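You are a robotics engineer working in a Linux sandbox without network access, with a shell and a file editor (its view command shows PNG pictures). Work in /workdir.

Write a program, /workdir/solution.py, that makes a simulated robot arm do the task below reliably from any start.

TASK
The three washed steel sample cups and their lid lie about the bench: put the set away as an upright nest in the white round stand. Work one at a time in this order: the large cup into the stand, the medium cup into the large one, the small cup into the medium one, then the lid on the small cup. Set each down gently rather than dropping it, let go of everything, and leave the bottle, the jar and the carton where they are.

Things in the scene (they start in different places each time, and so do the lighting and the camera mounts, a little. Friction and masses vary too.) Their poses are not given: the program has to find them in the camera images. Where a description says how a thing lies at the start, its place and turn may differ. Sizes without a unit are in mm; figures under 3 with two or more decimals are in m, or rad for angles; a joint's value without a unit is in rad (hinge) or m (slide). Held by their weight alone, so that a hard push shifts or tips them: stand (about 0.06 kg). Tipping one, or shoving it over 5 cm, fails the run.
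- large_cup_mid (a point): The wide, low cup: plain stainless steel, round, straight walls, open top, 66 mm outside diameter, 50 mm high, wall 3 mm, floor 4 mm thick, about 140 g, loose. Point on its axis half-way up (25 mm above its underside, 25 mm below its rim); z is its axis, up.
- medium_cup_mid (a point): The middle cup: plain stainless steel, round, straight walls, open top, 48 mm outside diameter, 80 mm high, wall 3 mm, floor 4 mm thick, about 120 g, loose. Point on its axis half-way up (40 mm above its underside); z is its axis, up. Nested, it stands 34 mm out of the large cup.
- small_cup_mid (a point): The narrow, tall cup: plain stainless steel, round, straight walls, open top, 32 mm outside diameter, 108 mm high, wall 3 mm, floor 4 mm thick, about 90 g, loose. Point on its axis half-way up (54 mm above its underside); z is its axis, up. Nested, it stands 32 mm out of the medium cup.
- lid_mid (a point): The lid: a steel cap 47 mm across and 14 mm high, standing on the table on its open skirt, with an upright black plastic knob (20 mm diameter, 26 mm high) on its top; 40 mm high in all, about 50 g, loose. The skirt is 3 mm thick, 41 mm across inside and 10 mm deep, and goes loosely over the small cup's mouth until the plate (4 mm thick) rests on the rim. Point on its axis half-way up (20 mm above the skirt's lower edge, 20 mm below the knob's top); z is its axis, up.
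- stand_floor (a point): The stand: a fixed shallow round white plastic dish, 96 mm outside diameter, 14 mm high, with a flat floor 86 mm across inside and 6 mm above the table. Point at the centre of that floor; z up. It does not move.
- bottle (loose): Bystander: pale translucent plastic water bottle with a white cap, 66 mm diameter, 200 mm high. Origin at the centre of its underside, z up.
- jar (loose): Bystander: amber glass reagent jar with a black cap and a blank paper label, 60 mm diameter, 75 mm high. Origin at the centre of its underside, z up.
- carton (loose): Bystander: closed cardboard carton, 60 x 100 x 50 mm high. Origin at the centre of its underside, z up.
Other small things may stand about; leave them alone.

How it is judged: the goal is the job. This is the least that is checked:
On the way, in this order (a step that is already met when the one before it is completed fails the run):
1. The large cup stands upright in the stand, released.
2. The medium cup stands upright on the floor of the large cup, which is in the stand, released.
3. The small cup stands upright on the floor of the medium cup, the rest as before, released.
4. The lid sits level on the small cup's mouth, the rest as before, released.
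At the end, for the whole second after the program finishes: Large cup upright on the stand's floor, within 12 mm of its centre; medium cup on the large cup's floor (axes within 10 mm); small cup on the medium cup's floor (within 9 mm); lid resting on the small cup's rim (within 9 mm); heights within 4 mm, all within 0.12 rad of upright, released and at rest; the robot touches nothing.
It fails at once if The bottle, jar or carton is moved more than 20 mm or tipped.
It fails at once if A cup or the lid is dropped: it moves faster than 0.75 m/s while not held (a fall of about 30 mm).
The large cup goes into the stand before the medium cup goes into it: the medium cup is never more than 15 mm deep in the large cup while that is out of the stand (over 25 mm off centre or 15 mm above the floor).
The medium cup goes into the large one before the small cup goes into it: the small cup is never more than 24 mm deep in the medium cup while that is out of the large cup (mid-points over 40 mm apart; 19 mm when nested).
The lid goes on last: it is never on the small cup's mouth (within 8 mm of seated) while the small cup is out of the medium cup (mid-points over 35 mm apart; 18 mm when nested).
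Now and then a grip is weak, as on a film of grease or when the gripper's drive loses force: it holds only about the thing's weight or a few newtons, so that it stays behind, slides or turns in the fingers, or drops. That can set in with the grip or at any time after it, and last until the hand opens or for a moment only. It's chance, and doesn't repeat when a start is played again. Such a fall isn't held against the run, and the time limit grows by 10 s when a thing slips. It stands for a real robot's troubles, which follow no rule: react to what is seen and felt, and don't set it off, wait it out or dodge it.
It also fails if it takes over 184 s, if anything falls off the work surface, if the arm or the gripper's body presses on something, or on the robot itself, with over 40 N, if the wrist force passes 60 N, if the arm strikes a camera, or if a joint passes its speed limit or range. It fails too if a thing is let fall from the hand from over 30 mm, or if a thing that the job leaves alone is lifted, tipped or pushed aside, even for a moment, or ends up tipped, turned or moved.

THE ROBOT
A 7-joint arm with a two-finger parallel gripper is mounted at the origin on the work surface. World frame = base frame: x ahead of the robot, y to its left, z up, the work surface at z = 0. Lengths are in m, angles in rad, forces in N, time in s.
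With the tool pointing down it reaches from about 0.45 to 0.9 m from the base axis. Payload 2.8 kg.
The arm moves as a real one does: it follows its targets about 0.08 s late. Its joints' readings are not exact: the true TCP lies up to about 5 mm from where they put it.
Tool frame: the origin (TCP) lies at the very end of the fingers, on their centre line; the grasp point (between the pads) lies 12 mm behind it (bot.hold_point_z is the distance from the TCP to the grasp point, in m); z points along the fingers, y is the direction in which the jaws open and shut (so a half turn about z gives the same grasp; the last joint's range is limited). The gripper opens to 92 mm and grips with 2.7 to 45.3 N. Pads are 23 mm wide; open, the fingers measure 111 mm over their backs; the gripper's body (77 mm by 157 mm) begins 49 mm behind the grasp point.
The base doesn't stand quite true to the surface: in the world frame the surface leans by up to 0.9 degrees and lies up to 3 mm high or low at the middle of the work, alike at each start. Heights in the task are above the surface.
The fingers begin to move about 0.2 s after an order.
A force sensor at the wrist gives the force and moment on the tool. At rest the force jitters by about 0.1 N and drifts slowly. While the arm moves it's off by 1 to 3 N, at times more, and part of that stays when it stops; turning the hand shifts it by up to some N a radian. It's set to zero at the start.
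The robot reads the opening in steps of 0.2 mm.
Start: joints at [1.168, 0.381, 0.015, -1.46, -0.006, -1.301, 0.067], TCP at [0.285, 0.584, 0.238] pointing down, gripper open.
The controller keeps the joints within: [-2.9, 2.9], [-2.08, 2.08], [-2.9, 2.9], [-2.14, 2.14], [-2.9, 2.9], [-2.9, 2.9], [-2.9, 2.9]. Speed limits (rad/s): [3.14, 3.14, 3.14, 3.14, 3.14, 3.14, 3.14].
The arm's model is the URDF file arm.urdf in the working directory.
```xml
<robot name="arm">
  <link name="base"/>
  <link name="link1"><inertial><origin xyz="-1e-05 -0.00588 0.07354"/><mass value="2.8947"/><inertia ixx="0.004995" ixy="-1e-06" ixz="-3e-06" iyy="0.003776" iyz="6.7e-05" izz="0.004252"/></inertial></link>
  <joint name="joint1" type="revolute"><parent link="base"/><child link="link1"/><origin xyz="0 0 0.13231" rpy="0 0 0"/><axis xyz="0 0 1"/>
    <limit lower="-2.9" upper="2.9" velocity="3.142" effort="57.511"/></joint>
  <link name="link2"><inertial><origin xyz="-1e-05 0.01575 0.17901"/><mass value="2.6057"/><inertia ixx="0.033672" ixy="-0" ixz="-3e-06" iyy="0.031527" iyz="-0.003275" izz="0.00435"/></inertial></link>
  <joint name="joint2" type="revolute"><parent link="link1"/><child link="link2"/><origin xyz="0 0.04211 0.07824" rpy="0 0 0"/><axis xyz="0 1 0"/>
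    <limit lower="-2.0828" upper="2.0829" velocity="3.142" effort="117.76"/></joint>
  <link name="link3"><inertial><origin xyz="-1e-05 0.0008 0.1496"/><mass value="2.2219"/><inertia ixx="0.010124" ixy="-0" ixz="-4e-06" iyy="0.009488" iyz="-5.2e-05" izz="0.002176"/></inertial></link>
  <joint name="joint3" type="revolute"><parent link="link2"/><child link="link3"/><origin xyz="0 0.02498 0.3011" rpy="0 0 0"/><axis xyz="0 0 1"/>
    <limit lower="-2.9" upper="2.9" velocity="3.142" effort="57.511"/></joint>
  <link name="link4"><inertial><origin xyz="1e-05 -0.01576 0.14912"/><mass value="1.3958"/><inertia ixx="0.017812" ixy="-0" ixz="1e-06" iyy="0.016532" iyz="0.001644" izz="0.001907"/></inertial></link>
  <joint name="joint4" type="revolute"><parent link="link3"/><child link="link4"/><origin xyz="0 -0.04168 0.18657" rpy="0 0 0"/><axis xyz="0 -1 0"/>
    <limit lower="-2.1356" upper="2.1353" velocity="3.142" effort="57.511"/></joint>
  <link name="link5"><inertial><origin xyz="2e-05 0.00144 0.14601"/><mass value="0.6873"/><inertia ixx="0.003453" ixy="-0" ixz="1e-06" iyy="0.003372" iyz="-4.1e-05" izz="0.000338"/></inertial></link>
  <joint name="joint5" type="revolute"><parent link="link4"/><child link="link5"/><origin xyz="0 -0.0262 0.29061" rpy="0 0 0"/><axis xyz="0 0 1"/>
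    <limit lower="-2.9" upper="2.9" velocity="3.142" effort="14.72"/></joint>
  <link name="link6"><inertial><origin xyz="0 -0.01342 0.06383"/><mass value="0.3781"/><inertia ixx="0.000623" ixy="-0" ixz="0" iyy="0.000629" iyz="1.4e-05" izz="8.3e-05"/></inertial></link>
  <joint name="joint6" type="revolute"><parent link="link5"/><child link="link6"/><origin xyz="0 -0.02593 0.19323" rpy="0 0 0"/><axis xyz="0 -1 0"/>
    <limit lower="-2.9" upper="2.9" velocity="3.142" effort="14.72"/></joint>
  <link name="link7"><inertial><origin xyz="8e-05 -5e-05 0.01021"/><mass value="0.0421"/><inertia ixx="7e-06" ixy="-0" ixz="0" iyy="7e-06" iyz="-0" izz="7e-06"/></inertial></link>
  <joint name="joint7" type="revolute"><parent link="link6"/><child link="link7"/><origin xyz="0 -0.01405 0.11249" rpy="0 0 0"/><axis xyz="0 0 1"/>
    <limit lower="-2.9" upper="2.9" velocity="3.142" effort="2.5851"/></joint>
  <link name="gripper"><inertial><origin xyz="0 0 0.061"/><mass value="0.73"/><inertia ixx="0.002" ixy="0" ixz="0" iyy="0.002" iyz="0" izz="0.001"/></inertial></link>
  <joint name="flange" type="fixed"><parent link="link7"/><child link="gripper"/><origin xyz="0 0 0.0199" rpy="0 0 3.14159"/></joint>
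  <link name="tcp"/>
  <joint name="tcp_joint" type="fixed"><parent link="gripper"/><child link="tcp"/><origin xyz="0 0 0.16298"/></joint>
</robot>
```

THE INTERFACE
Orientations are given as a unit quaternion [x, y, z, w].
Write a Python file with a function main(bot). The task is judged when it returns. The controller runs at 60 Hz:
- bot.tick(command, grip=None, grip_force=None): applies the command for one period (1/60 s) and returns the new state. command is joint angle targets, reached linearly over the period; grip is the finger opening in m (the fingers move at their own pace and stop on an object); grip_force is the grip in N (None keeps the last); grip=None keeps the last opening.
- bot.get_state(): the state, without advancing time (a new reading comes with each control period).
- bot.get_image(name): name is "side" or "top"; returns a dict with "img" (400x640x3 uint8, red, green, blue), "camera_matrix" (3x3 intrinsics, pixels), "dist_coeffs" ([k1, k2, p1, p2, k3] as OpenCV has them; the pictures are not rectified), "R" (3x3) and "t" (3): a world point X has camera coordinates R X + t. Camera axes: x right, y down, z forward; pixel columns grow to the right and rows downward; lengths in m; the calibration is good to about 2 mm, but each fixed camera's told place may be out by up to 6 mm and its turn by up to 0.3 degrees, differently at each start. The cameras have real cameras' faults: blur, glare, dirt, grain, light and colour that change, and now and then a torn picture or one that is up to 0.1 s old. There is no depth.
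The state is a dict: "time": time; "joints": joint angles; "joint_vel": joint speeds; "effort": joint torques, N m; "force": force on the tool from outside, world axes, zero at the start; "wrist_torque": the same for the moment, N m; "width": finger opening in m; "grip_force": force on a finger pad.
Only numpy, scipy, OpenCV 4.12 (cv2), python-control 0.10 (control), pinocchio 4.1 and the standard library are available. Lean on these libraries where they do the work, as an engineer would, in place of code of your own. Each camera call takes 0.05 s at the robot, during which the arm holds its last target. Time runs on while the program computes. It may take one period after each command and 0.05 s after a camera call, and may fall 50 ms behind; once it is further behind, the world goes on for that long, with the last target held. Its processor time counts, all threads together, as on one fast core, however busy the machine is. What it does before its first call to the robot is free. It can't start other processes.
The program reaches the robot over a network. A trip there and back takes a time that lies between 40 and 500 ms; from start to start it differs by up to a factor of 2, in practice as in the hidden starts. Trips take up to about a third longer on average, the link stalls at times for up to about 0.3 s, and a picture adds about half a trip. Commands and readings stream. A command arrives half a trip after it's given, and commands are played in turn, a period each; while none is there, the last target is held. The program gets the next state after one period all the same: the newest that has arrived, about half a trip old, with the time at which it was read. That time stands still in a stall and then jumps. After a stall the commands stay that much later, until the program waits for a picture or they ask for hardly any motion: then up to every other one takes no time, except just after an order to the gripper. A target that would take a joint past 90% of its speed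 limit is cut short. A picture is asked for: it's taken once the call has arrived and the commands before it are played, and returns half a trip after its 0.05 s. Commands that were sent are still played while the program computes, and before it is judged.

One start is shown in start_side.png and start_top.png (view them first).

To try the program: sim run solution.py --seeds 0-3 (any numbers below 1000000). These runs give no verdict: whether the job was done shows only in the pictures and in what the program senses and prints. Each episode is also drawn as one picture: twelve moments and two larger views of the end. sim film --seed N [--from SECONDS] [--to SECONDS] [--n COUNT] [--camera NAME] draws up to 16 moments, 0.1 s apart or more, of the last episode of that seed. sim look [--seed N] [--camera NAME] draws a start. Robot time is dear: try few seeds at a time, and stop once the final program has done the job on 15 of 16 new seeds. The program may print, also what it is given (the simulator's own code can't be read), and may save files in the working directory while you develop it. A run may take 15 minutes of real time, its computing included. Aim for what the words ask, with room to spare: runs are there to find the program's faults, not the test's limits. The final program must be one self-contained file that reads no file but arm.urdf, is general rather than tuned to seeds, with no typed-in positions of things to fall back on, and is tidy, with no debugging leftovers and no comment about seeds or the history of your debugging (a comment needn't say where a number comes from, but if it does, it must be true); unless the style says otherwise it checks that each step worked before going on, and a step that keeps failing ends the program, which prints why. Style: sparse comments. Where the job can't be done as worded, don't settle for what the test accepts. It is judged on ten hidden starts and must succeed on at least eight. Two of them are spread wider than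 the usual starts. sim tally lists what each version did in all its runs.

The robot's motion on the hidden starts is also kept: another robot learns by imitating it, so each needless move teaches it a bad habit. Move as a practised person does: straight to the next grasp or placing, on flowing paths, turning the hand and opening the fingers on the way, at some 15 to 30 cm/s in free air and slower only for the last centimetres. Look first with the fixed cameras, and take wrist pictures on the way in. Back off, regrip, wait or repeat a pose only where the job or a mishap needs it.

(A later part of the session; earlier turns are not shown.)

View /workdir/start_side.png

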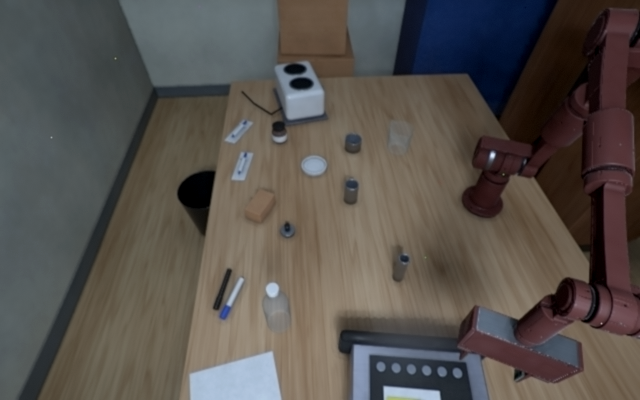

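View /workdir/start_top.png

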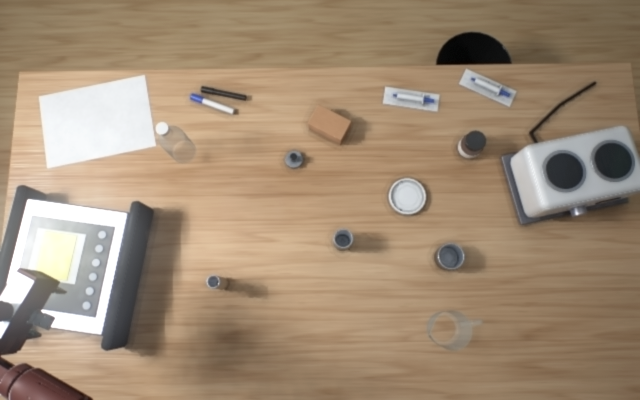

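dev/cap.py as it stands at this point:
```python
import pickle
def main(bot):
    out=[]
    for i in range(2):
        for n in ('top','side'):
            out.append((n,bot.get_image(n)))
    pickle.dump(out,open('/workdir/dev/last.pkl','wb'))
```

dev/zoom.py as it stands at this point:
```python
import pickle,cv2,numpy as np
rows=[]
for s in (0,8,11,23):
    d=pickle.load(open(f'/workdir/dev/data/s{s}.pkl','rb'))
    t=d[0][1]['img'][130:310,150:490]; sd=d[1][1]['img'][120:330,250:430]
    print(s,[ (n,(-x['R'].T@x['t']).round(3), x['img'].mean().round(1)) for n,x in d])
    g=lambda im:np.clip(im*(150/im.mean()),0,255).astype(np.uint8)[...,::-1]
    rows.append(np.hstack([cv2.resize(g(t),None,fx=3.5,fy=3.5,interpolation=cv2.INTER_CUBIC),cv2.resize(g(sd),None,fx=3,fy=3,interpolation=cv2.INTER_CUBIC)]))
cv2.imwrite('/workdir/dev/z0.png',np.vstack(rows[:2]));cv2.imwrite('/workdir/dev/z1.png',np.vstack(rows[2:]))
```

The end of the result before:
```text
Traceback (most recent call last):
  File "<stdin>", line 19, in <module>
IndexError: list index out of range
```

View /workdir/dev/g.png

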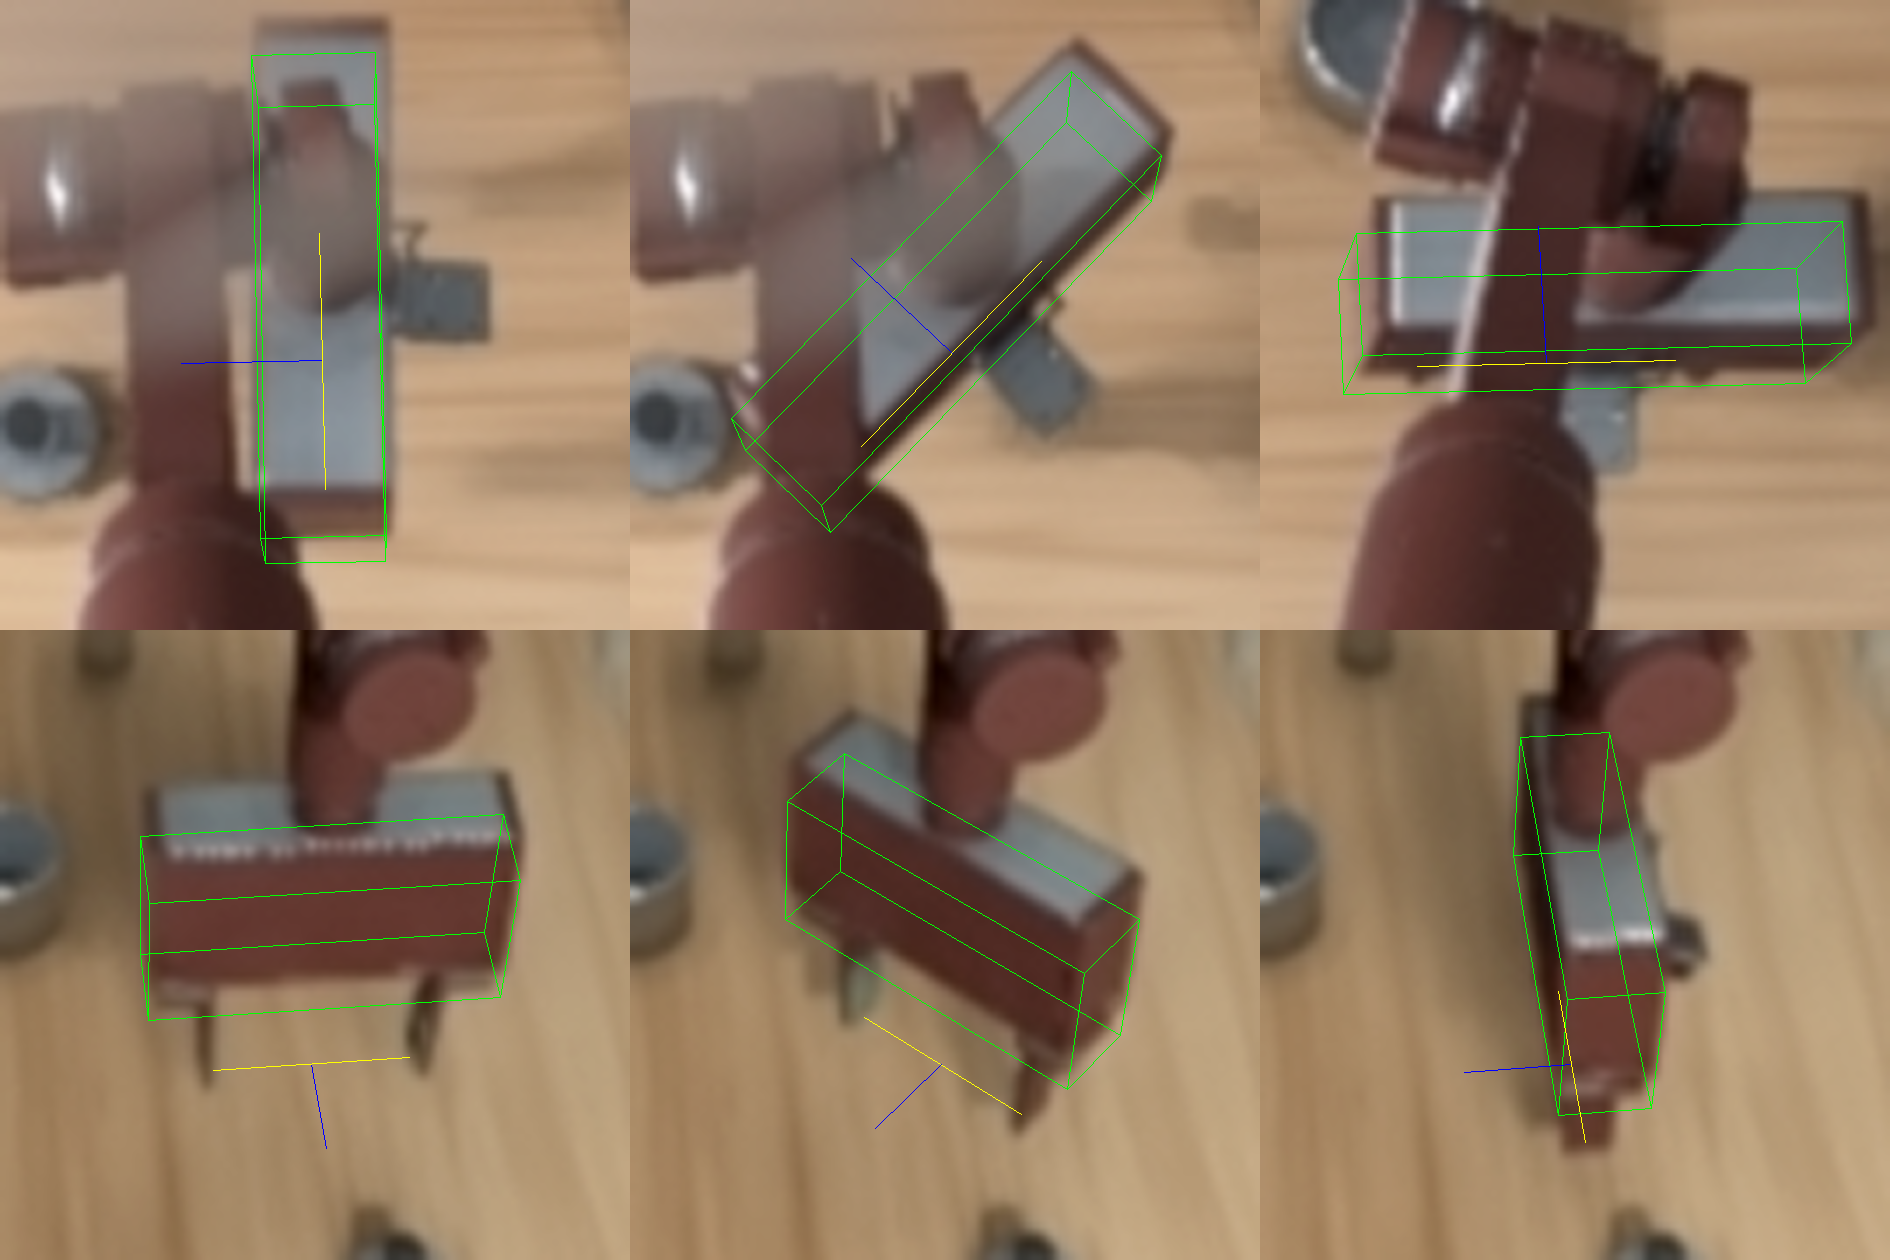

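```bash
cd /workdir; cat > dev/vis.py <<'E'
import itertools
from collections import namedtuple
import cv2
import numpy as np
from scipy import ndimage
cv2.setNumThreads(1)

Thing = namedtuple("Thing", "radius height wall floor")
THINGS = {
    "stand": Thing(0.048, 0.014, 0.005, 0.006),
    "large cup": Thing(0.033, 0.050, 0.003, 0.004),
    "medium cup": Thing(0.024, 0.080, 0.003, 0.004),
    "small cup": Thing(0.016, 0.108, 0.003, 0.004),
    "lid": Thing(0.0235, 0.040, 0, 0),
    "jar": Thing(0.030, 0.075, 0, 0),
    "bottle": Thing(0.033, 0.200, 0, 0),
    "carton": Thing(0.058, 0.050, 0, 0),
}
ANGLES = np.linspace(0, 2 * np.pi, 32, endpoint=False)

def ring(radius, *heights):
    return np.vstack([np.c_[radius * np.cos(ANGLES), radius * np.sin(ANGLES), np.full(len(ANGLES), z)] for z in heights])

def box(xs, ys, zs):
    return np.array(list(itertools.product(xs, ys, zs)), float)

def layers_of(name):
    r, h, wall, floor = THINGS[name]
    if name == "lid":
        return [[ring(r, 0, 0.014)], [ring(r, 0.014)], [ring(0.010, 0.014, h)]]
    if name == "jar":
        return [[ring(r, 0, 0.04)], [ring(r, 0.035, 0.055)], [ring(0.027, 0.06, h)]]
    if name == "bottle":
        return [[np.vstack([ring(r, 0, 0.15), ring(0.015, 0.18)])], [ring(r, 0)], [ring(0.015, 0.182, h)]]
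    if name == "carton":
        return [[box((-0.03, 0.03), (-0.05, 0.05), zs)] for zs in ((0, h), (h,))]
    mouth = ring(r - wall, h)
    return [[ring(r, 0, h)], [ring(r, h)], [mouth], [mouth, ring(r - wall, floor)]]

def placed(layers, position, R=np.eye(3)):
    return [[p @ R.T + position for p in layer] for layer in layers]

def rot_z(a):
    return cv2.Rodrigues(np.array([0, 0, a], float))[0]

GRID_X, GRID_Y, CELL = 0.25, -0.6, 0.003
GRID = np.stack(np.meshgrid(GRID_X + CELL * np.arange(240), GRID_Y + CELL * np.arange(400), indexing="ij"), -1)

class View:
    def __init__(self, name, shot):
        self.name = name
        self.K, self.dist = np.array(shot["camera_matrix"], float), np.array(shot["dist_coeffs"], float)
        self.R, self.t = np.array(shot["R"], float), np.array(shot["t"], float)
        self.rvec = cv2.Rodrigues(self.R)[0]
        self.eye = -self.R.T @ self.t
        img = shot["img"].astype(np.float32)
        pix = self.project(np.c_[GRID[40:170:6, 90:310:6].reshape(-1, 2), np.zeros(22*37)]).round().astype(int)
        pix = np.clip(pix, 0, [639, 399])
        wood = np.median(img[pix[:, 1], pix[:, 0]], axis=0)
        rgb = img / wood
        r, g, b = cv2.split(rgb)
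        self.feat = cv2.merge([(r + g + b) / 3, 2.0 * (b - r), 2.0 * (r + b - 2 * g)])

    def project(self, points):
        return cv2.projectPoints(np.asarray(points, float).reshape(-1, 3), self.rvec, self.t, self.K, self.dist)[0].reshape(-1, 2)

    def rectified(self, image, z):
        coarse = GRID.reshape(30, 8, 50, 8, 2).mean((1, 3)).reshape(-1, 2)
        pix = self.project(np.c_[coarse, np.full(len(coarse), z)]).reshape(30, 50, 2).astype(np.float32)
        return cv2.remap(image, cv2.resize(pix, GRID.shape[1::-1]), None, cv2.INTER_LINEAR, borderMode=cv2.BORDER_REPLICATE)

    def outline(self, layer):
        hull = cv2.convexHull(self.project(layer[0]).astype(np.float32))
        for points in layer[1:]:
            hull = cv2.intersectConvexConvex(hull, cv2.convexHull(self.project(points).astype(np.float32)))[1]
        return None if hull is None else hull.reshape(-1, 2)

    def paint(self, outlines, corner, size, fine=4):
        labels = np.zeros((size[1] * fine, size[0] * fine), np.uint8)
        for k, o in enumerate(outlines):
            if o is not None:
                cv2.fillConvexPoly(labels, np.round(((o - corner + 0.5) * fine - 0.5) * 16).astype(np.int32), k + 1, shift=4)
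        return np.array([cv2.resize((labels == k + 1).astype(np.float32), tuple(size), interpolation=cv2.INTER_AREA) for k in range(len(outlines))])

    def match(self, layers, reach, behind=(), hidden=(), margin=3, refine=True):
        outlines = [self.outline(l) for l in layers]
        pts = np.vstack([o for o in outlines if o is not None])
        corner = np.floor(pts.min(0)).astype(int) - margin - 1
        size = np.ceil(pts.max(0)).astype(int) + margin + 2 - corner
        cover = self.paint([self.outline(l) for l in behind] + outlines, corner, size)
        own = cover[len(behind):].sum(0) > 0.3
        window = ndimage.distance_transform_edt(~own) <= margin
        if hidden:
            window &= self.paint([self.outline(l) for l in hidden], corner, size, 1).sum(0) == 0
        seen = (window & own).sum() / own.sum()
        if seen < 0.2:
            return None
        cover = np.array([cv2.GaussianBlur(c, (0, 0), BLUR) for c in cover])
        v, u = np.nonzero(window)
        basis = np.c_[np.ones(len(u)), (u - u.mean()) / 20, (v - v.mean()) / 20, cover[:, v, u].T]
        basis = basis[:, (basis ** 2).sum(0) > 0.5]
        Q = np.linalg.qr(basis)[0].astype(np.float32)
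        centre = corner + (size - 1) / 2
        patch = lambda shift, grow: cv2.warpAffine(self.feat, np.c_[np.eye(2), corner + shift - grow], tuple(size + 2 * grow), flags=cv2.INTER_CUBIC | cv2.WARP_INVERSE_MAP, borderMode=cv2.BORDER_REPLICATE)
        wide = patch(np.zeros(2), reach)
        stack = np.lib.stride_tricks.sliding_window_view(wide, (2 * reach + 1,) * 2, (0, 1))[v, u].reshape(len(u), -1)
        energy = ((Q.T @ stack) ** 2).reshape(Q.shape[1], 3, -1).sum(1)
        total = (stack ** 2).sum(0).reshape(3, -1).sum(0) - energy[:3].sum(0)
        fit = energy[3:].sum(0) / (total + 1e-4 * len(u))
        best = np.argmax(fit)
        shift = np.array(divmod(best, 2 * reach + 1))[::-1] - float(reach)
        quality = fit[best]
        colours = None
        if refine:
            slopes = [np.gradient(cover, axis=a)[:, v, u].T for a in (2, 1)]
            full = np.c_[np.ones(len(u)), (u - u.mean()) / 20, (v - v.mean()) / 20, cover[:, v, u].T]
            w = np.ones(len(u))
            for _ in range(7):
                values = patch(shift, 0)[v, u]
                A = full * w[:, None]
                solve = np.linalg.solve(A.T @ full + 1e-3 * np.eye(full.shape[1]), A.T)
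                colours = solve @ values
                error = values - full @ colours
                J = np.stack([s @ colours[3:] for s in slopes], -1)
                J -= (full @ (solve @ J.reshape(len(u), -1))).reshape(J.shape)
                H = np.einsum("n,nci,ncj->ij", w, J, J)
                shift -= np.clip(np.linalg.solve(H + 1e-6 * np.eye(2), np.einsum("n,nci,nc->i", w, J, error)), -0.7, 0.7)
                e2 = (error ** 2).sum(1)
                w = 1 / (1 + e2 / (4 * np.median(e2) + 1e-6))
            quality = 1 - e2.sum() / (((values - Q[:, :3] @ (Q[:, :3].T @ values)) ** 2).sum() + 1e-4 * len(u))
            cov = np.linalg.inv(H + 1e-6 * np.eye(2)) * np.mean(w * e2)
            return Match(shift, quality, seen, cov, colours[3 + len(behind):])
        return Match(shift, quality, seen, None, None)
Match = namedtuple("Match", "shift quality seen cov colours")
BLUR = 0.8

def disc(r):
    n = int(np.ceil(r / CELL)) + 4
    return np.hypot(*np.mgrid[-n:n + 1, -n:n + 1]) * CELL

FACES = {"stand": (0.048, 0.014), "large cup": (0.033, 0.05), "medium cup": (0.024, 0.08), "small cup": (0.016, 0.108), "lid": (0.0235, 0.014), "jar": (0.027, 0.075), "bottle": (0.015, 0.2)}
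def candidates(views, name, count=6):
    r, z = FACES[name]
    d = disc(r)
    inner, outer = d < r, (d > r + 0.002) & (d < r + 0.012)
    kernel = (inner / inner.sum() - outer / outer.sum()).astype(np.float32)
    score = 0
    for view in views:
        light, blue, _ = cv2.split(view.feat)
        sign = 1 if name in ("stand", "bottle") else -1
        cue = view.rectified((blue + sign * light) / (cv2.blur(light, (41, 41)) + 0.1), z)
        contrast = cv2.filter2D(cue, -1, kernel)
        score = score + np.sqrt(np.maximum(cv2.dilate(contrast, np.ones((3, 3))), 0))
    reach = np.linalg.norm(GRID, axis=2)
    score *= (reach > 0.36) & (reach < 0.98) & (abs(GRID[...,1])<0.5)
    peaks = np.argwhere((score == cv2.dilate(score, np.ones((11, 11)))) & (score > 0))
    peaks = peaks[np.argsort(-score[tuple(peaks.T)])]
    out=[]
    for p in peaks:
        if all(np.linalg.norm(GRID[tuple(p)]-o)>0.02 for o in out): out.append(GRID[tuple(p)])
        if len(out)==count: break
    return out
E
cat > dev/tv.py <<'E'
import sys,pickle,glob,time
sys.path.insert(0,'/workdir/dev')
from vis import *
np.set_printoptions(precision=3,suppress=True,linewidth=200)
for f in sorted(glob.glob('/workdir/dev/data/s*.pkl')):
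    d=pickle.load(open(f,'rb')); t0=time.process_time()
    views=[View(*x) for x in d[:2]]; print(f)
    for name in FACES:
        res=[]
        for i,c in enumerate(candidates(views,name)):
            ms=[v.match(placed(layers_of(name),np.r_[c,0]),5) for v in views]
            res.append((sum(m.quality for m in ms),i,c,ms))
        res.sort(key=lambda r:-r[0])
        print(' %-10s'%name,' | '.join('#%d %s %.2f %.2f %s'%(i,c,ms[0].quality,ms[1].quality,np.r_[ms[0].shift,ms[1].shift].round(1) if k==0 else '') for k,(q,i,c,ms) in enumerate(res[:3])))
    print(time.process_time()-t0)
E
OMP_NUM_THREADS=1 OPENBLAS_NUM_THREADS=1 python dev/tv.py
```

```text
/workdir/dev/data/s0.pkl
 stand      #0 [0.565 0.222] 0.84 0.96 [-0.  -1.1  1.3  0.1] | #5 [0.751 0.498] 0.55 0.45  | #1 [ 0.895 -0.399] 0.44 0.43 
 large cup  #0 [ 0.622 -0.147] 0.86 0.77 [ 0.6 -1.1  1.   0.7] | #4 [0.457 0.117] 0.72 0.61  | #3 [ 0.712 -0.354] 0.72 0.58 
 medium cup #0 [0.409 0.33 ] 0.76 0.74 [ 1.5 -1.5  0.6 -0.5] | #2 [ 0.622 -0.132] 0.59 0.67  | #3 [ 0.826 -0.186] 0.52 0.40 
 small cup  #2 [ 0.55  -0.345] 0.80 0.31 [ 1.  -0.9  0.3  0.3] | #4 [0.541 0.462] 0.55 0.34  | #0 [0.409 0.33 ] 0.36 0.51 
 lid        #1 [0.457 0.108] 0.88 0.83 [ 1.  -1.2  1.  -0.2] | #4 [ 0.856 -0.18 ] 0.63 0.68  | #2 [ 0.838 -0.285] 0.56 0.66 
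 jar        #2 [ 0.712 -0.342] 0.82 0.85 [ 2.  -1.8  1.9  4.5] | #1 [ 0.622 -0.135] 0.73 0.78  | #0 [0.409 0.324] 0.42 0.68 
 bottle     #0 [0.733 0.384] 0.04 0.84 [-2.3 -3.   1.   0.3] | #3 [ 0.562 -0.495] 0.38 0.48  | #4 [ 0.55 -0.45] 0.30 0.49 
1.72995692
/workdir/dev/data/s1.pkl
 stand      #0 [ 0.667 -0.186] 0.89 0.88 [-0.9  1.5  0.8 -1.4] | #4 [0.751 0.498] 0.47 0.45  | #1 [ 0.892 -0.405] 0.40 0.52 
 large cup  #0 [ 0.481 -0.33 ] 0.84 0.71 [-2.   1.1 -1.  -0.1] | #2 [0.412 0.105] 0.74 0.60  | #4 [ 0.505 -0.024] 0.73 0.59 
 medium cup #0 [0.415 0.111] 0.86 0.74 [-1.6  1.9 -0.9 -0.7] | #1 [ 0.484 -0.309] 0.55 0.54  | #5 [0.595 0.114] 0.60 0.48 
 small cup  #0 [0.592 0.12 ] 0.83 0.71 [-0.9  1.7 -1.  -1.8] | #1 [0.415 0.12 ] 0.65 0.36  | #3 [0.535 0.462] 0.56 0.29 
 lid        #1 [ 0.508 -0.039] 0.88 0.78 [-1.4  1.8 -0.9 -0.9] | #5 [0.421 0.123] 0.82 0.55  | #4 [ 0.895 -0.393] 0.66 0.68 
 jar        #1 [ 0.481 -0.315] 0.75 0.65 [ 3.   1.7 -1.6  3.6] | #4 [ 0.676 -0.402] 0.71 0.65  | #0 [0.415 0.111] 0.68 0.58 
 bottle     #1 [0.67  0.369] 0.61 0.72 [-2.2  1.5 -1.4 -2. ] | #0 [0.253 0.495] 0.27 0.43  | #5 [0.814 0.435] 0.18 0.43 
1.4324526669999997
/workdir/dev/data/s10.pkl
 stand      #0 [ 0.553 -0.078] 0.90 0.96 [ 1.8 -0.6 -0.2 -0.2] | #5 [ 0.646 -0.498] 0.38 0.57  | #4 [ 0.862 -0.465] 0.36 0.44 
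 large cup  #0 [0.346 0.312] 0.82 0.80 [ 1.  -0.3  0.5  2.2] | #1 [ 0.673 -0.327] 0.74 0.44  | #2 [ 0.625 -0.228] 0.77 0.31 
 medium cup #0 [ 0.622 -0.213] 0.85 0.58 [ 1.7  0.1 -0.   0.8] | #3 [ 0.463 -0.201] 0.79 0.53  | #2 [0.349 0.318] 0.69 0.45 
/workdir/dev/vis.py:89: RuntimeWarning: invalid value encountered in cast
  size = np.ceil(pts.max(0)).astype(int) + margin + 2 - corner
/workdir/dev/vis.py:79: RuntimeWarning: overflow encountered in scalar multiply
  labels = np.zeros((size[1] * fine, size[0] * fine), np.uint8)
Traceback (most recent call last):
  File "/workdir/dev/tv.py", line 11, in <module>
    ms=[v.match(placed(layers_of(name),np.r_[c,0]),5) for v in views]
        ~~~~~~~^^^^^^^^^^^^^^^^^^^^^^^^^^^^^^^^^^^^^^
  File "/workdir/dev/vis.py", line 90, in match
    cover = self.paint([self.outline(l) for l in behind] + outlines, corner, size)
  File "/workdir/dev/vis.py", line 79, in paint
    labels = np.zeros((size[1] * fine, size[0] * fine), np.uint8)
ValueError: negative dimensions are not allowed
```

```bash
cd /workdir; python - <<'E'
s=open('dev/vis.py').read()
s=s.replace('''        hull = cv2.convexHull(self.project(layer[0]).astype(np.float32))
        for points in layer[1:]:
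            hull = cv2.intersectConvexConvex(hull, cv2.convexHull(self.project(points).astype(np.float32)))[1]
        return None if hull is None else hull.reshape(-1, 2)
''','''        return [cv2.convexHull(self.project(p).astype(np.float32)).reshape(-1, 2) for p in layer]
''')
s=s.replace('''            if o is not None:
                cv2.fillConvexPoly(labels, np.round(((o - corner + 0.5) * fine - 0.5) * 16).astype(np.int32), k + 1, shift=4)
''','''            fills = [cv2.fillConvexPoly(np.zeros_like(labels), np.round(((p - corner + 0.5) * fine - 0.5) * 16).astype(np.int32), 1, shift=4) for p in o]
            labels[np.min(fills, axis=0) > 0] = k + 1
''')
s=s.replace("[o for o in outlines if o is not None]","[o[0] for o in outlines]")
open('dev/vis.py','w').write(s)
E
export OMP_NUM_THREADS=1 OPENBLAS_NUM_THREADS=1; python -m cProfile -s tottime dev/tv.py | head -150
python - <<'E'
import pickle,cv2,numpy as np
T=[]
for s,c in ((0,(447,143)),(2,(447,150)),(13,(465,163))):
    d=pickle.load(open(f'/workdir/dev/data/s{s}.pkl','rb'))
    T.append(cv2.getRectSubPix(d[0][1]['img'],(50,50),c))
T.append(cv2.getRectSubPix(pickle.load(open(f'/workdir/dev/data/s0.pkl','rb'))[1][1]['img'],(50,50),(276,141)))
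cv2.imwrite('dev/g.png',cv2.resize(np.hstack(T),None,fx=8,fy=8,interpolation=cv2.INTER_CUBIC)[...,::-1])
E
```

View /workdir/dev/g.png

```text
/workdir/dev/data/s0.pkl
 stand      #0 [0.565 0.222] 0.84 0.96 [-0.  -1.1  1.3  0.1] | #5 [0.751 0.498] 0.55 0.45  | #1 [ 0.895 -0.399] 0.44 0.43 
 large cup  #0 [ 0.622 -0.147] 0.86 0.77 [ 0.6 -1.1  1.   0.7] | #4 [0.457 0.117] 0.72 0.61  | #3 [ 0.712 -0.354] 0.72 0.58 
 medium cup #0 [0.409 0.33 ] 0.76 0.74 [ 1.5 -1.4  0.6 -0.5] | #2 [ 0.622 -0.132] 0.59 0.67  | #3 [ 0.826 -0.186] 0.52 0.40 
 small cup  #2 [ 0.55  -0.345] 0.80 0.31 [ 1.  -0.9  0.3  0.3] | #4 [0.541 0.462] 0.55 0.34  | #0 [0.409 0.33 ] 0.36 0.51 
 lid        #1 [0.457 0.108] 0.88 0.83 [ 1.  -1.2  1.  -0.2] | #4 [ 0.856 -0.18 ] 0.63 0.68  | #2 [ 0.838 -0.285] 0.56 0.66 
 jar        #2 [ 0.712 -0.342] 0.82 0.85 [ 2.  -1.8  1.9  4.5] | #1 [ 0.622 -0.135] 0.73 0.78  | #0 [0.409 0.324] 0.42 0.68 
 bottle     #0 [0.733 0.384] 0.04 0.84 [-2.3 -3.   1.   0.3] | #3 [ 0.562 -0.495] 0.38 0.48  | #4 [ 0.55 -0.45] 0.30 0.49 
2.104123049
/workdir/dev/data/s1.pkl
 stand      #0 [ 0.667 -0.186] 0.89 0.88 [-0.9  1.5  0.8 -1.4] | #4 [0.751 0.498] 0.47 0.45  | #1 [ 0.892 -0.405] 0.40 0.52 
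 large cup  #0 [ 0.481 -0.33 ] 0.84 0.71 [-2.   1.1 -1.  -0.1] | #2 [0.412 0.105] 0.74 0.60  | #4 [ 0.505 -0.024] 0.73 0.59 
 medium cup #0 [0.415 0.111] 0.86 0.74 [-1.6  1.9 -0.9 -0.7] | #1 [ 0.484 -0.309] 0.55 0.54  | #5 [0.595 0.114] 0.60 0.48 
 small cup  #0 [0.592 0.12 ] 0.83 0.71 [-0.9  1.7 -1.  -1.8] | #1 [0.415 0.12 ] 0.65 0.36  | #3 [0.535 0.462] 0.56 0.29 
 lid        #1 [ 0.508 -0.039] 0.88 0.78 [-1.4  1.8 -0.9 -0.9] | #5 [0.421 0.123] 0.82 0.55  | #4 [ 0.895 -0.393] 0.66 0.68 
 jar        #1 [ 0.481 -0.315] 0.75 0.65 [ 3.   1.7 -1.6  3.6] | #4 [ 0.676 -0.402] 0.71 0.65  | #0 [0.415 0.111] 0.68 0.58 
 bottle     #1 [0.67  0.369] 0.61 0.72 [-2.2  1.5 -1.4 -2. ] | #0 [0.253 0.495] 0.27 0.43  | #5 [0.814 0.435] 0.18 0.43 
1.890682849
/workdir/dev/data/s10.pkl
 stand      #0 [ 0.553 -0.078] 0.90 0.96 [ 1.8 -0.6 -0.2 -0.2] | #5 [ 0.646 -0.498] 0.38 0.57  | #4 [ 0.862 -0.465] 0.36 0.44 
 large cup  #0 [0.346 0.312] 0.82 0.80 [ 1.  -0.3  0.5  2.2] | #1 [ 0.673 -0.327] 0.74 0.44  | #2 [ 0.625 -0.228] 0.77 0.31 
 medium cup #0 [ 0.622 -0.213] 0.85 0.58 [ 1.7  0.1 -0.   0.8] | #3 [ 0.463 -0.201] 0.79 0.53  | #2 [0.349 0.318] 0.69 0.45 
 small cup  #0 [ 0.466 -0.189] 0.84 0.73 [2.  1.2 0.4 0.5] | #3 [0.352 0.321] 0.48 0.48  | #4 [ 0.619 -0.198] 0.48 0.38 
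 lid        #0 [0.496 0.039] 0.85 0.83 [ 1.9 -1.6 -0.8  0.7] | #4 [0.331 0.315] 0.60 0.65  | #3 [ 0.838 -0.279] 0.55 0.64 
 jar        #1 [0.349 0.315] 0.76 0.76 [3.1 1.2 0.7 2. ] | #2 [ 0.67  -0.315] 0.73 0.73  | #0 [ 0.619 -0.216] 0.71 0.38 
 bottle     #0 [0.646 0.36 ] 0.78 0.85 [ 1.7 -2.  -0.1  0. ] | #2 [ 0.649 -0.498] 0.27 0.63  | #1 [ 0.562 -0.492] 0.30 0.52 
1.634103272
/workdir/dev/data/s11.pkl
 stand      #0 [ 0.394 -0.291] 0.90 0.97 [ 1.2  2.2 -2.1 -1. ] | #1 [ 0.889 -0.411] 0.39 0.48  | #3 [ 0.859 -0.471] 0.44 0.39 
 large cup  #0 [0.538 0.069] 0.72 0.71 [-1.8  2.8 -2.   0.8] | #1 [ 0.682 -0.396] 0.79 0.50  | #2 [0.364 0.336] 0.59 0.69 
 medium cup #0 [0.367 0.336] 0.80 0.72 [-1.5  2.  -2.1  2. ] | #2 [0.634 0.171] 0.68 0.56  | #3 [0.538 0.075] 0.53 0.41 
 small cup  #0 [0.631 0.177] 0.77 0.58 [ 0.   2.4 -2.4 -0.1] | #2 [0.37  0.339] 0.51 0.59  | #5 [ 0.823 -0.18 ] 0.58 0.34 
 lid        #1 [ 0.523 -0.225] 0.84 0.88 [ 1.   1.2 -2.7 -0.8] | #4 [ 0.694 -0.399] 0.82 0.72  | #2 [ 0.841 -0.288] 0.62 0.74 
 jar        #1 [ 0.679 -0.387] 0.82 0.83 [-0.2  1.3 -1.5  4.2] | #2 [0.535 0.075] 0.62 0.68  | #0 [0.367 0.339] 0.52 0.65 
 bottle     #0 [0.679 0.315] 0.60 0.78 [-2.9  0.8 -1.9 -0.1] | #2 [ 0.565 -0.498] 0.32 0.55  | #5 [ 0.679 -0.156] 0.41 0.43 
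1.6886551810000006
/workdir/dev/data/s13.pkl
 stand      #0 [ 0.598 -0.153] 0.87 0.88 [-1.8 -2.7  1.1 -1.6] | #1 [ 0.892 -0.405] 0.40 0.39  | #3 [ 0.847 -0.264] 0.37 0.39 
 large cup  #0 [0.652 0.069] 0.77 0.75 [-2.  -2.3  2.  -0.7] | #2 [0.55  0.339] 0.69 0.74  | #3 [0.442 0.123] 0.67 0.67 
 medium cup #0 [0.442 0.129] 0.86 0.72 [-1.7 -2.9  1.1 -0.8] | #4 [ 0.835 -0.168] 0.58 0.41  | #2 [0.652 0.081] 0.51 0.42 
 small cup  #0 [ 0.667 -0.069] 0.77 0.47 [-2.1 -1.6  1.8 -1.3] | #1 [0.445 0.138] 0.68 0.43  | #5 [0.544 0.468] 0.61 0.41 
 lid        #1 [0.55  0.336] 0.85 0.86 [-1.6 -3.1  1.6 -1.7] | #3 [ 0.862 -0.183] 0.64 0.67  | #4 [ 0.85  -0.486] 0.62 0.64 
 jar        #3 [ 0.658 -0.378] 0.74 0.80 [-1.1 -3.3  1.1  3. ] | #1 [0.649 0.078] 0.68 0.70  | #0 [0.442 0.129] 0.63 0.67 
 bottle     #0 [0.751 0.357] 0.69 0.82 [-2.4 -3.3  2.  -3. ] | #1 [0.253 0.498] 0.20 0.30  | #2 [0.604 0.054] 0.30 0.18 
2.043515719
/workdir/dev/data/s16.pkl
 stand      #0 [0.466 0.033] 0.92 0.95 [ 0.7  2.4 -1.8  0.3] | #5 [0.751 0.492] 0.52 0.46  | #1 [ 0.889 -0.411] 0.40 0.41 
 large cup  #0 [ 0.466 -0.192] 0.76 0.65 [ 3.2 -0.4 -1.6  0.9] | #1 [ 0.67  -0.348] 0.69 0.55  | #3 [0.682 0.057] 0.59 0.60 
 medium cup #0 [0.679 0.069] 0.81 0.52 [ 0.8  0.8 -1.9 -0.6] | #4 [ 0.472 -0.177] 0.61 0.63  | #5 [ 0.826 -0.189] 0.56 0.18 
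 small cup  #1 [ 0.544 -0.129] 0.79 0.57 [ 0.3  3.1 -0.9 -0.3] | #4 [0.535 0.456] 0.59 0.45  | #3 [0.835 0.375] 0.25 0.54 
 lid        #1 [0.475 0.18 ] 0.87 0.77 [ 1.1  1.6 -2.4  0.3] | #4 [ 0.856 -0.189] 0.66 0.70  | #5 [ 0.895 -0.399] 0.64 0.61 
 jar        #1 [ 0.667 -0.333] 0.66 0.84 [ 1.1  0.8 -1.6  4.1] | #2 [ 0.469 -0.18 ] 0.64 0.59  | #0 [0.682 0.066] 0.54 0.55 
 bottle     #0 [0.622 0.318] 0.77 0.84 [-0.1  1.  -2.  -0.3] | #2 [0.82  0.423] 0.19 0.47  | #5 [0.442 0.459] -0.03 0.07 
1.9550886199999997
/workdir/dev/data/s17.pkl
 stand      #0 [ 0.61  -0.093] 0.88 0.95 [-2.   1.2 -1.3 -2. ] | #5 [0.751 0.498] 0.52 0.44  | #1 [ 0.892 -0.405] 0.42 0.44 
 large cup  #1 [ 0.475 -0.267] 0.82 0.78 [-2.   2.  -1.  -0.6] | #2 [0.637 0.132] 0.73 0.65  | #3 [0.445 0.009] 0.74 0.60 
 medium cup #0 [0.634 0.141] 0.85 0.67 [-1.2  1.5 -1.2 -1.5] | #2 [ 0.478 -0.249] 0.64 0.45  | #4 [ 0.862 -0.369] 0.61 0.32 
 small cup  #0 [0.466 0.222] 0.82 0.69 [-1.9  1.2 -1.2 -0.8] | #1 [0.631 0.147] 0.61 0.39  | #3 [0.535 0.465] 0.52 0.34 
 lid        #1 [ 0.442 -0.003] 0.88 0.80 [-1.1  1.4 -1.3 -1.6] | #3 [ 0.847 -0.492] 0.60 0.66  | #2 [ 0.835 -0.288] 0.60 0.62 
 jar        #2 [ 0.673 -0.375] 0.84 0.79 [-0.2  0.  -0.4  2.2] | #1 [ 0.475 -0.252] 0.73 0.69  | #0 [0.634 0.138] 0.61 0.64 
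 bottle     #0 [0.682 0.354] 0.75 0.79 [-2.3  0.4 -1.9 -1.8] | #2 [0.253 0.498] 0.16 0.35  | #3 [0.484 0.459] 0.13 0.11 
1.828591652
/workdir/dev/data/s18.pkl
 stand      #0 [0.553 0.183] 0.89 0.91 [ 1.1  0.6 -0.1  0.2] | #5 [ 0.652 -0.498] 0.38 0.62  | #4 [ 0.859 -0.462] 0.39 0.44 
 large cup  #0 [0.61  0.018] 0.83 0.73 [ 0.1 -0.4 -0.5  1.1] | #1 [0.655 0.258] 0.70 0.72  | #2 [ 0.703 -0.366] 0.74 0.66 
 medium cup #0 [0.652 0.261] 0.84 0.68 [-0.2 -0.6  0.2  2.2] | #3 [ 0.448 -0.039] 0.70 0.46  | #2 [0.61 0.03] 0.60 0.38 
 small cup  #0 [ 0.454 -0.027] 0.84 0.58 [1.9 0.9 0.2 0.7] | #5 [0.535 0.465] 0.62 0.43  | #3 [0.829 0.393] 0.27 0.61 
 lid        #1 [ 0.415 -0.318] 0.89 0.88 [2.  1.1 0.6 0.5] | #5 [ 0.898 -0.39 ] 0.68 0.62  | #3 [ 0.838 -0.282] 0.57 0.70 
 jar        #2 [ 0.703 -0.351] 0.74 0.84 [ 2.3 -1.7 -0.5  4. ] | #1 [0.61  0.027] 0.76 0.68  | #0 [0.649 0.264] 0.65 0.66 
 bottle     #1 [0.685 0.381] 0.38 0.74 [-1.4 -0.4  1.4 -0.2] | #5 [ 0.649 -0.498] 0.27 0.52  | #4 [ 0.553 -0.447] 0.23 0.53 
1.7514421020000004
/workdir/dev/data/s2.pkl
 stand      #0 [ 0.52  -0.375] 0.90 0.97 [ 1.9 -0.6 -0.7  0.1] | #3 [ 0.859 -0.471] 0.39 0.43  | #4 [ 0.853 -0.267] 0.36 0.41 
 large cup  #0 [0.496 0.018] 0.73 0.71 [ 1.  -0.8 -0.8  1.6] | #1 [ 0.595 -0.24 ] 0.68 0.44  | #4 [ 0.679 -0.366] 0.66 0.43 
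 medium cup #0 [ 0.592 -0.225] 0.73 0.75 [ 1.  -0.5 -0.4  1. ] | #2 [0.502 0.027] 0.59 0.37  | #1 [0.388 0.303] 0.52 0.43 
 small cup  #0 [0.388 0.309] 0.61 0.63 [ 1.7  0.2 -0.2  1.2] | #4 [0.544 0.465] 0.58 0.42  | #2 [0.526 0.081] 0.52 0.33 
 lid        #1 [0.556 0.096] 0.82 0.84 [0.9 0.5 0.4 0.7] | #5 [ 0.865 -0.183] 0.62 0.64  | #2 [ 0.844 -0.288] 0.51 0.68 
 jar        #2 [ 0.676 -0.351] 0.74 0.74 [ 2.3 -1.2 -0.2  4.8] | #1 [0.499 0.024] 0.62 0.69  | #0 [ 0.595 -0.225] 0.61 0.58 
 bottle     #0 [0.703 0.381] 0.47 0.84 [-0.1 -0.3  1.3 -0. ] | #4 [0.823 0.435] 0.39 0.53  | #3 [ 0.565 -0.495] 0.37 0.55 
1.654472901
/workdir/dev/data/s22.pkl
 stand      #0 [0.577 0.042] 0.86 0.93 [ 1.   0.5  0.7 -0.9] | #5 [0.748 0.498] 0.54 0.47  | #4 [ 0.856 -0.474] 0.41 0.45 
 large cup  #0 [ 0.535 -0.378] 0.83 0.81 [ 0.9  0.5 -0.   0.8] | #2 [ 0.574 -0.183] 0.78 0.68  | #5 [0.439 0.234] 0.71 0.55 
 medium cup #0 [ 0.574 -0.168] 0.90 0.81 [0.9 1.1 0.8 0.2] | #2 [0.694 0.147] 0.71 0.63  | #5 [ 0.532 -0.351] 0.59 0.52 
 small cup  #0 [0.691 0.153] 0.75 0.78 [-0.   0.   1.   0.2] | #4 [0.532 0.459] 0.51 0.43  | #2 [ 0.568 -0.153] 0.48 0.44 
 lid        #1 [0.436 0.228] 0.83 0.71 [ 0.2 -0.3  0.1  0.3] | #2 [ 0.835 -0.291] 0.62 0.66  | #5 [ 0.853 -0.186] 0.65 0.62 
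 jar        #1 [ 0.712 -0.399] 0.85 0.82 [ 2.5 -1.1  1.1  3.9] | #3 [ 0.532 -0.36 ] 0.75 0.76  | #0 [ 0.574 -0.168] 0.70 0.62 
 bottle     #0 [0.67  0.324] 0.77 0.75 [ 0.9 -1.   0.6 -1.5] | #3 [0.811 0.426] 0.12 0.52  | #2 [0.256 0.495] 0.18 0.18 
1.9025103299999984
/workdir/dev/data/s23.pkl
 stand      #0 [ 0.586 -0.288] 0.93 0.97 [ 0.5 -0.  -1.  -0.7] | #4 [ 0.859 -0.471] 0.37 0.41  | #1 [ 0.892 -0.405] 0.38 0.38 
 large cup  #0 [0.463 0.321] 0.66 0.81 [-1.3 -0.9  0.   1.1] | #1 [ 0.46  -0.033] 0.77 0.67  | #2 [ 0.709 -0.423] 0.67 0.46 
 medium cup #0 [ 0.457 -0.024] 0.87 0.71 [-1.3  0.6  0.1  1.2] | #2 [0.559 0.156] 0.74 0.56  | #1 [0.463 0.33 ] 0.52 0.62 
 small cup  #0 [0.553 0.162] 0.73 0.67 [ 0.1 -1.  -0.5  0.4] | #1 [ 0.457 -0.009] 0.62 0.45  | #2 [0.46  0.333] 0.41 0.51 
 lid        #3 [ 0.682 -0.162] 0.85 0.83 [ 1.1  0.6  0.  -0.1] | #1 [ 0.841 -0.291] 0.62 0.68  | #2 [ 0.847 -0.492] 0.59 0.63 
 jar        #3 [ 0.709 -0.408] 0.81 0.75 [2.2 0.1 0.6 3.8] | #0 [ 0.454 -0.024] 0.72 0.67  | #1 [0.463 0.327] 0.60 0.78 
 bottle     #0 [0.694 0.369] 0.49 0.84 [-1.4 -0.1  1.8  0.1] | #5 [ 0.55  -0.282] 0.37 0.59  | #3 [0.814 0.426] 0.28 0.55 
1.6537672129999983
/workdir/dev/data/s4.pkl
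 stand      #0 [0.61  0.144] 0.86 0.95 [ 0.5  1.7  0.9 -2.7] | #5 [0.754 0.498] 0.55 0.49  | #1 [ 0.892 -0.405] 0.40 0.45 
 large cup  #0 [ 0.526 -0.006] 0.79 0.56 [-2.   1.2  0.9  0.3] | #1 [ 0.691 -0.195] 0.75 0.45  | #2 [ 0.868 -0.396] 0.53 0.49 
 medium cup #0 [ 0.688 -0.186] 0.82 0.51 [-1.3  1.3  0.3  0.2] | #1 [0.526 0.006] 0.64 0.43  | #3 [ 0.826 -0.177] 0.53 0.45 
 small cup  #1 [0.55 0.33] 0.78 0.47 [-0.7 -0.2  0.3 -0.4] | #4 [0.526 0.018] 0.62 0.46  | #2 [ 0.682 -0.174] 0.43 0.35 
 lid        #5 [ 0.364 -0.294] 0.89 0.76 [ 0.2  1.5 -0.4 -0.4] | #4 [ 0.853 -0.18 ] 0.66 0.71  | #2 [ 0.847 -0.489] 0.56 0.65 
 jar        #5 [ 0.721 -0.366] 0.76 0.83 [ 0.7 -0.8  0.2  3.8] | #1 [0.523 0.003] 0.66 0.57  | #0 [ 0.688 -0.186] 0.70 0.46 
 bottle     #0 [0.682 0.342] 0.76 0.82 [-1.1 -0.6 -0.1 -0.7] | #3 [ 0.556 -0.486] 0.29 0.50  | #5 [0.817 0.429] 0.22 0.45 
1.864935360999997
/workdir/dev/data/s8.pkl
 stand      #0 [0.568 0.084] 0.80 0.95 [ 0.9 -1.4 -0.4 -2.1] | #1 [ 0.892 -0.405] 0.40 0.40  | #3 [ 0.856 -0.477] 0.34 0.45 
 large cup  #0 [0.556 0.225] 0.64 0.80 [-1.7  1.1  2.   0.4] | #2 [ 0.364 -0.255] 0.53 0.69  | #1 [0.484 0.297] 0.44 0.69 
 medium cup #0 [ 0.37 -0.24] 0.70 0.75 [ 0.3  0.2  0.8 -0.4] | #2 [ 0.619 -0.051] 0.68 0.57  | #4 [ 0.829 -0.177] 0.58 0.43 
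 small cup  #2 [0.688 0.318] 0.90 0.46 [-1.6 -2.   5.6 -4.8] | #0 [ 0.616 -0.042] 0.61 0.66  | #3 [ 0.367 -0.219] 0.47 0.42 
 lid        #0 [0.481 0.294] 0.75 0.85 [ 1.7 -1.2 -0.2 -1.7] | #4 [ 0.856 -0.192] 0.59 0.69  | #2 [ 0.844 -0.498] 0.45 0.64 
 jar        #2 [ 0.637 -0.399] 0.78 0.81 [ 1.5 -2.1  0.5  3.1] | #0 [ 0.37  -0.243] 0.47 0.66  | #1 [0.556 0.228] 0.40 0.73 
 bottle     #0 [0.664 0.297] 0.66 0.80 [-1.5  0.3  1.6 -0.7] | #4 [0.496 0.462] 0.00 0.17  | #2 [0.355 0.471] -0.14 -0.15 
2.393060830000003
         2818074 function calls (2801467 primitive calls) in 25.374 seconds

   Ordered by: internal time

   ncalls  tottime  percall  cumtime  percall filename:lineno(function)
     1092    4.898    0.004   18.875    0.017 vis.py:82(match)
    15288    3.650    0.000    3.650    0.000 {built-in method numpy._core._multiarray_umath.c_einsum}
    49907    2.032    0.000    2.032    0.000 {method 'reduce' of 'numpy.ufunc' objects}
      182    1.698    0.009    1.698    0.009 {filter2D}
    15288    1.262    0.000    1.787    0.000 _linalg.py:382(solve)
     8736    1.011    0.000    1.011    0.000 {warpAffine}
    18083    0.896    0.000    1.206    0.000 _index_tricks_impl.py:344(__getitem__)
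     4732    0.500    0.000    0.500    0.000 {projectPoints}
     1092    0.422    0.000    0.981    0.001 vis.py:75(paint)
    35493    0.382    0.000    0.382    0.000 {method 'reshape' of 'numpy.ndarray' objects}
      208    0.325    0.002    0.325    0.002 {split}
     8736    0.302    0.000    1.927    0.000 vis.py:101(<lambda>)
    25117    0.258    0.000    0.358    0.000 _twodim_base_impl.py:176(eye)
     7670    0.243    0.000    0.243    0.000 {method 'partition' of 'numpy.ndarray' objects}
      182    0.238    0.001    0.238    0.001 {remap}
     2184    0.226    0.000    0.325    0.000 _function_base_impl.py:994(gradient)
     7645    0.221    0.000    0.242    0.000 shape_base.py:380(stack)
       91    0.219    0.002    4.182    0.046 vis.py:139(candidates)
     7670    0.218    0.000    1.210    0.000 _function_base_impl.py:4025(_median)
     1092    0.182    0.000    0.334    0.000 _linalg.py:986(qr)
    39482    0.172    0.000    0.172    0.000 {method 'astype' of 'numpy.ndarray' objects}
      182    0.168    0.001    0.168    0.001 {blur}
    13312    0.166    0.000    1.238    0.000 _methods.py:117(_mean)
     4082    0.163    0.000    0.163    0.000 {resize}
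       26    0.161    0.006    0.342    0.013 vis.py:50(__init__)
    98311    0.142    0.000    0.142    0.000 {built-in method numpy.array}
     4056    0.138    0.000    0.632    0.000 vis.py:21(ring)
     1092    0.119    0.000    0.119    0.000 {built-in method scipy.ndimage._nd_image.euclidean_feature_transform}
```

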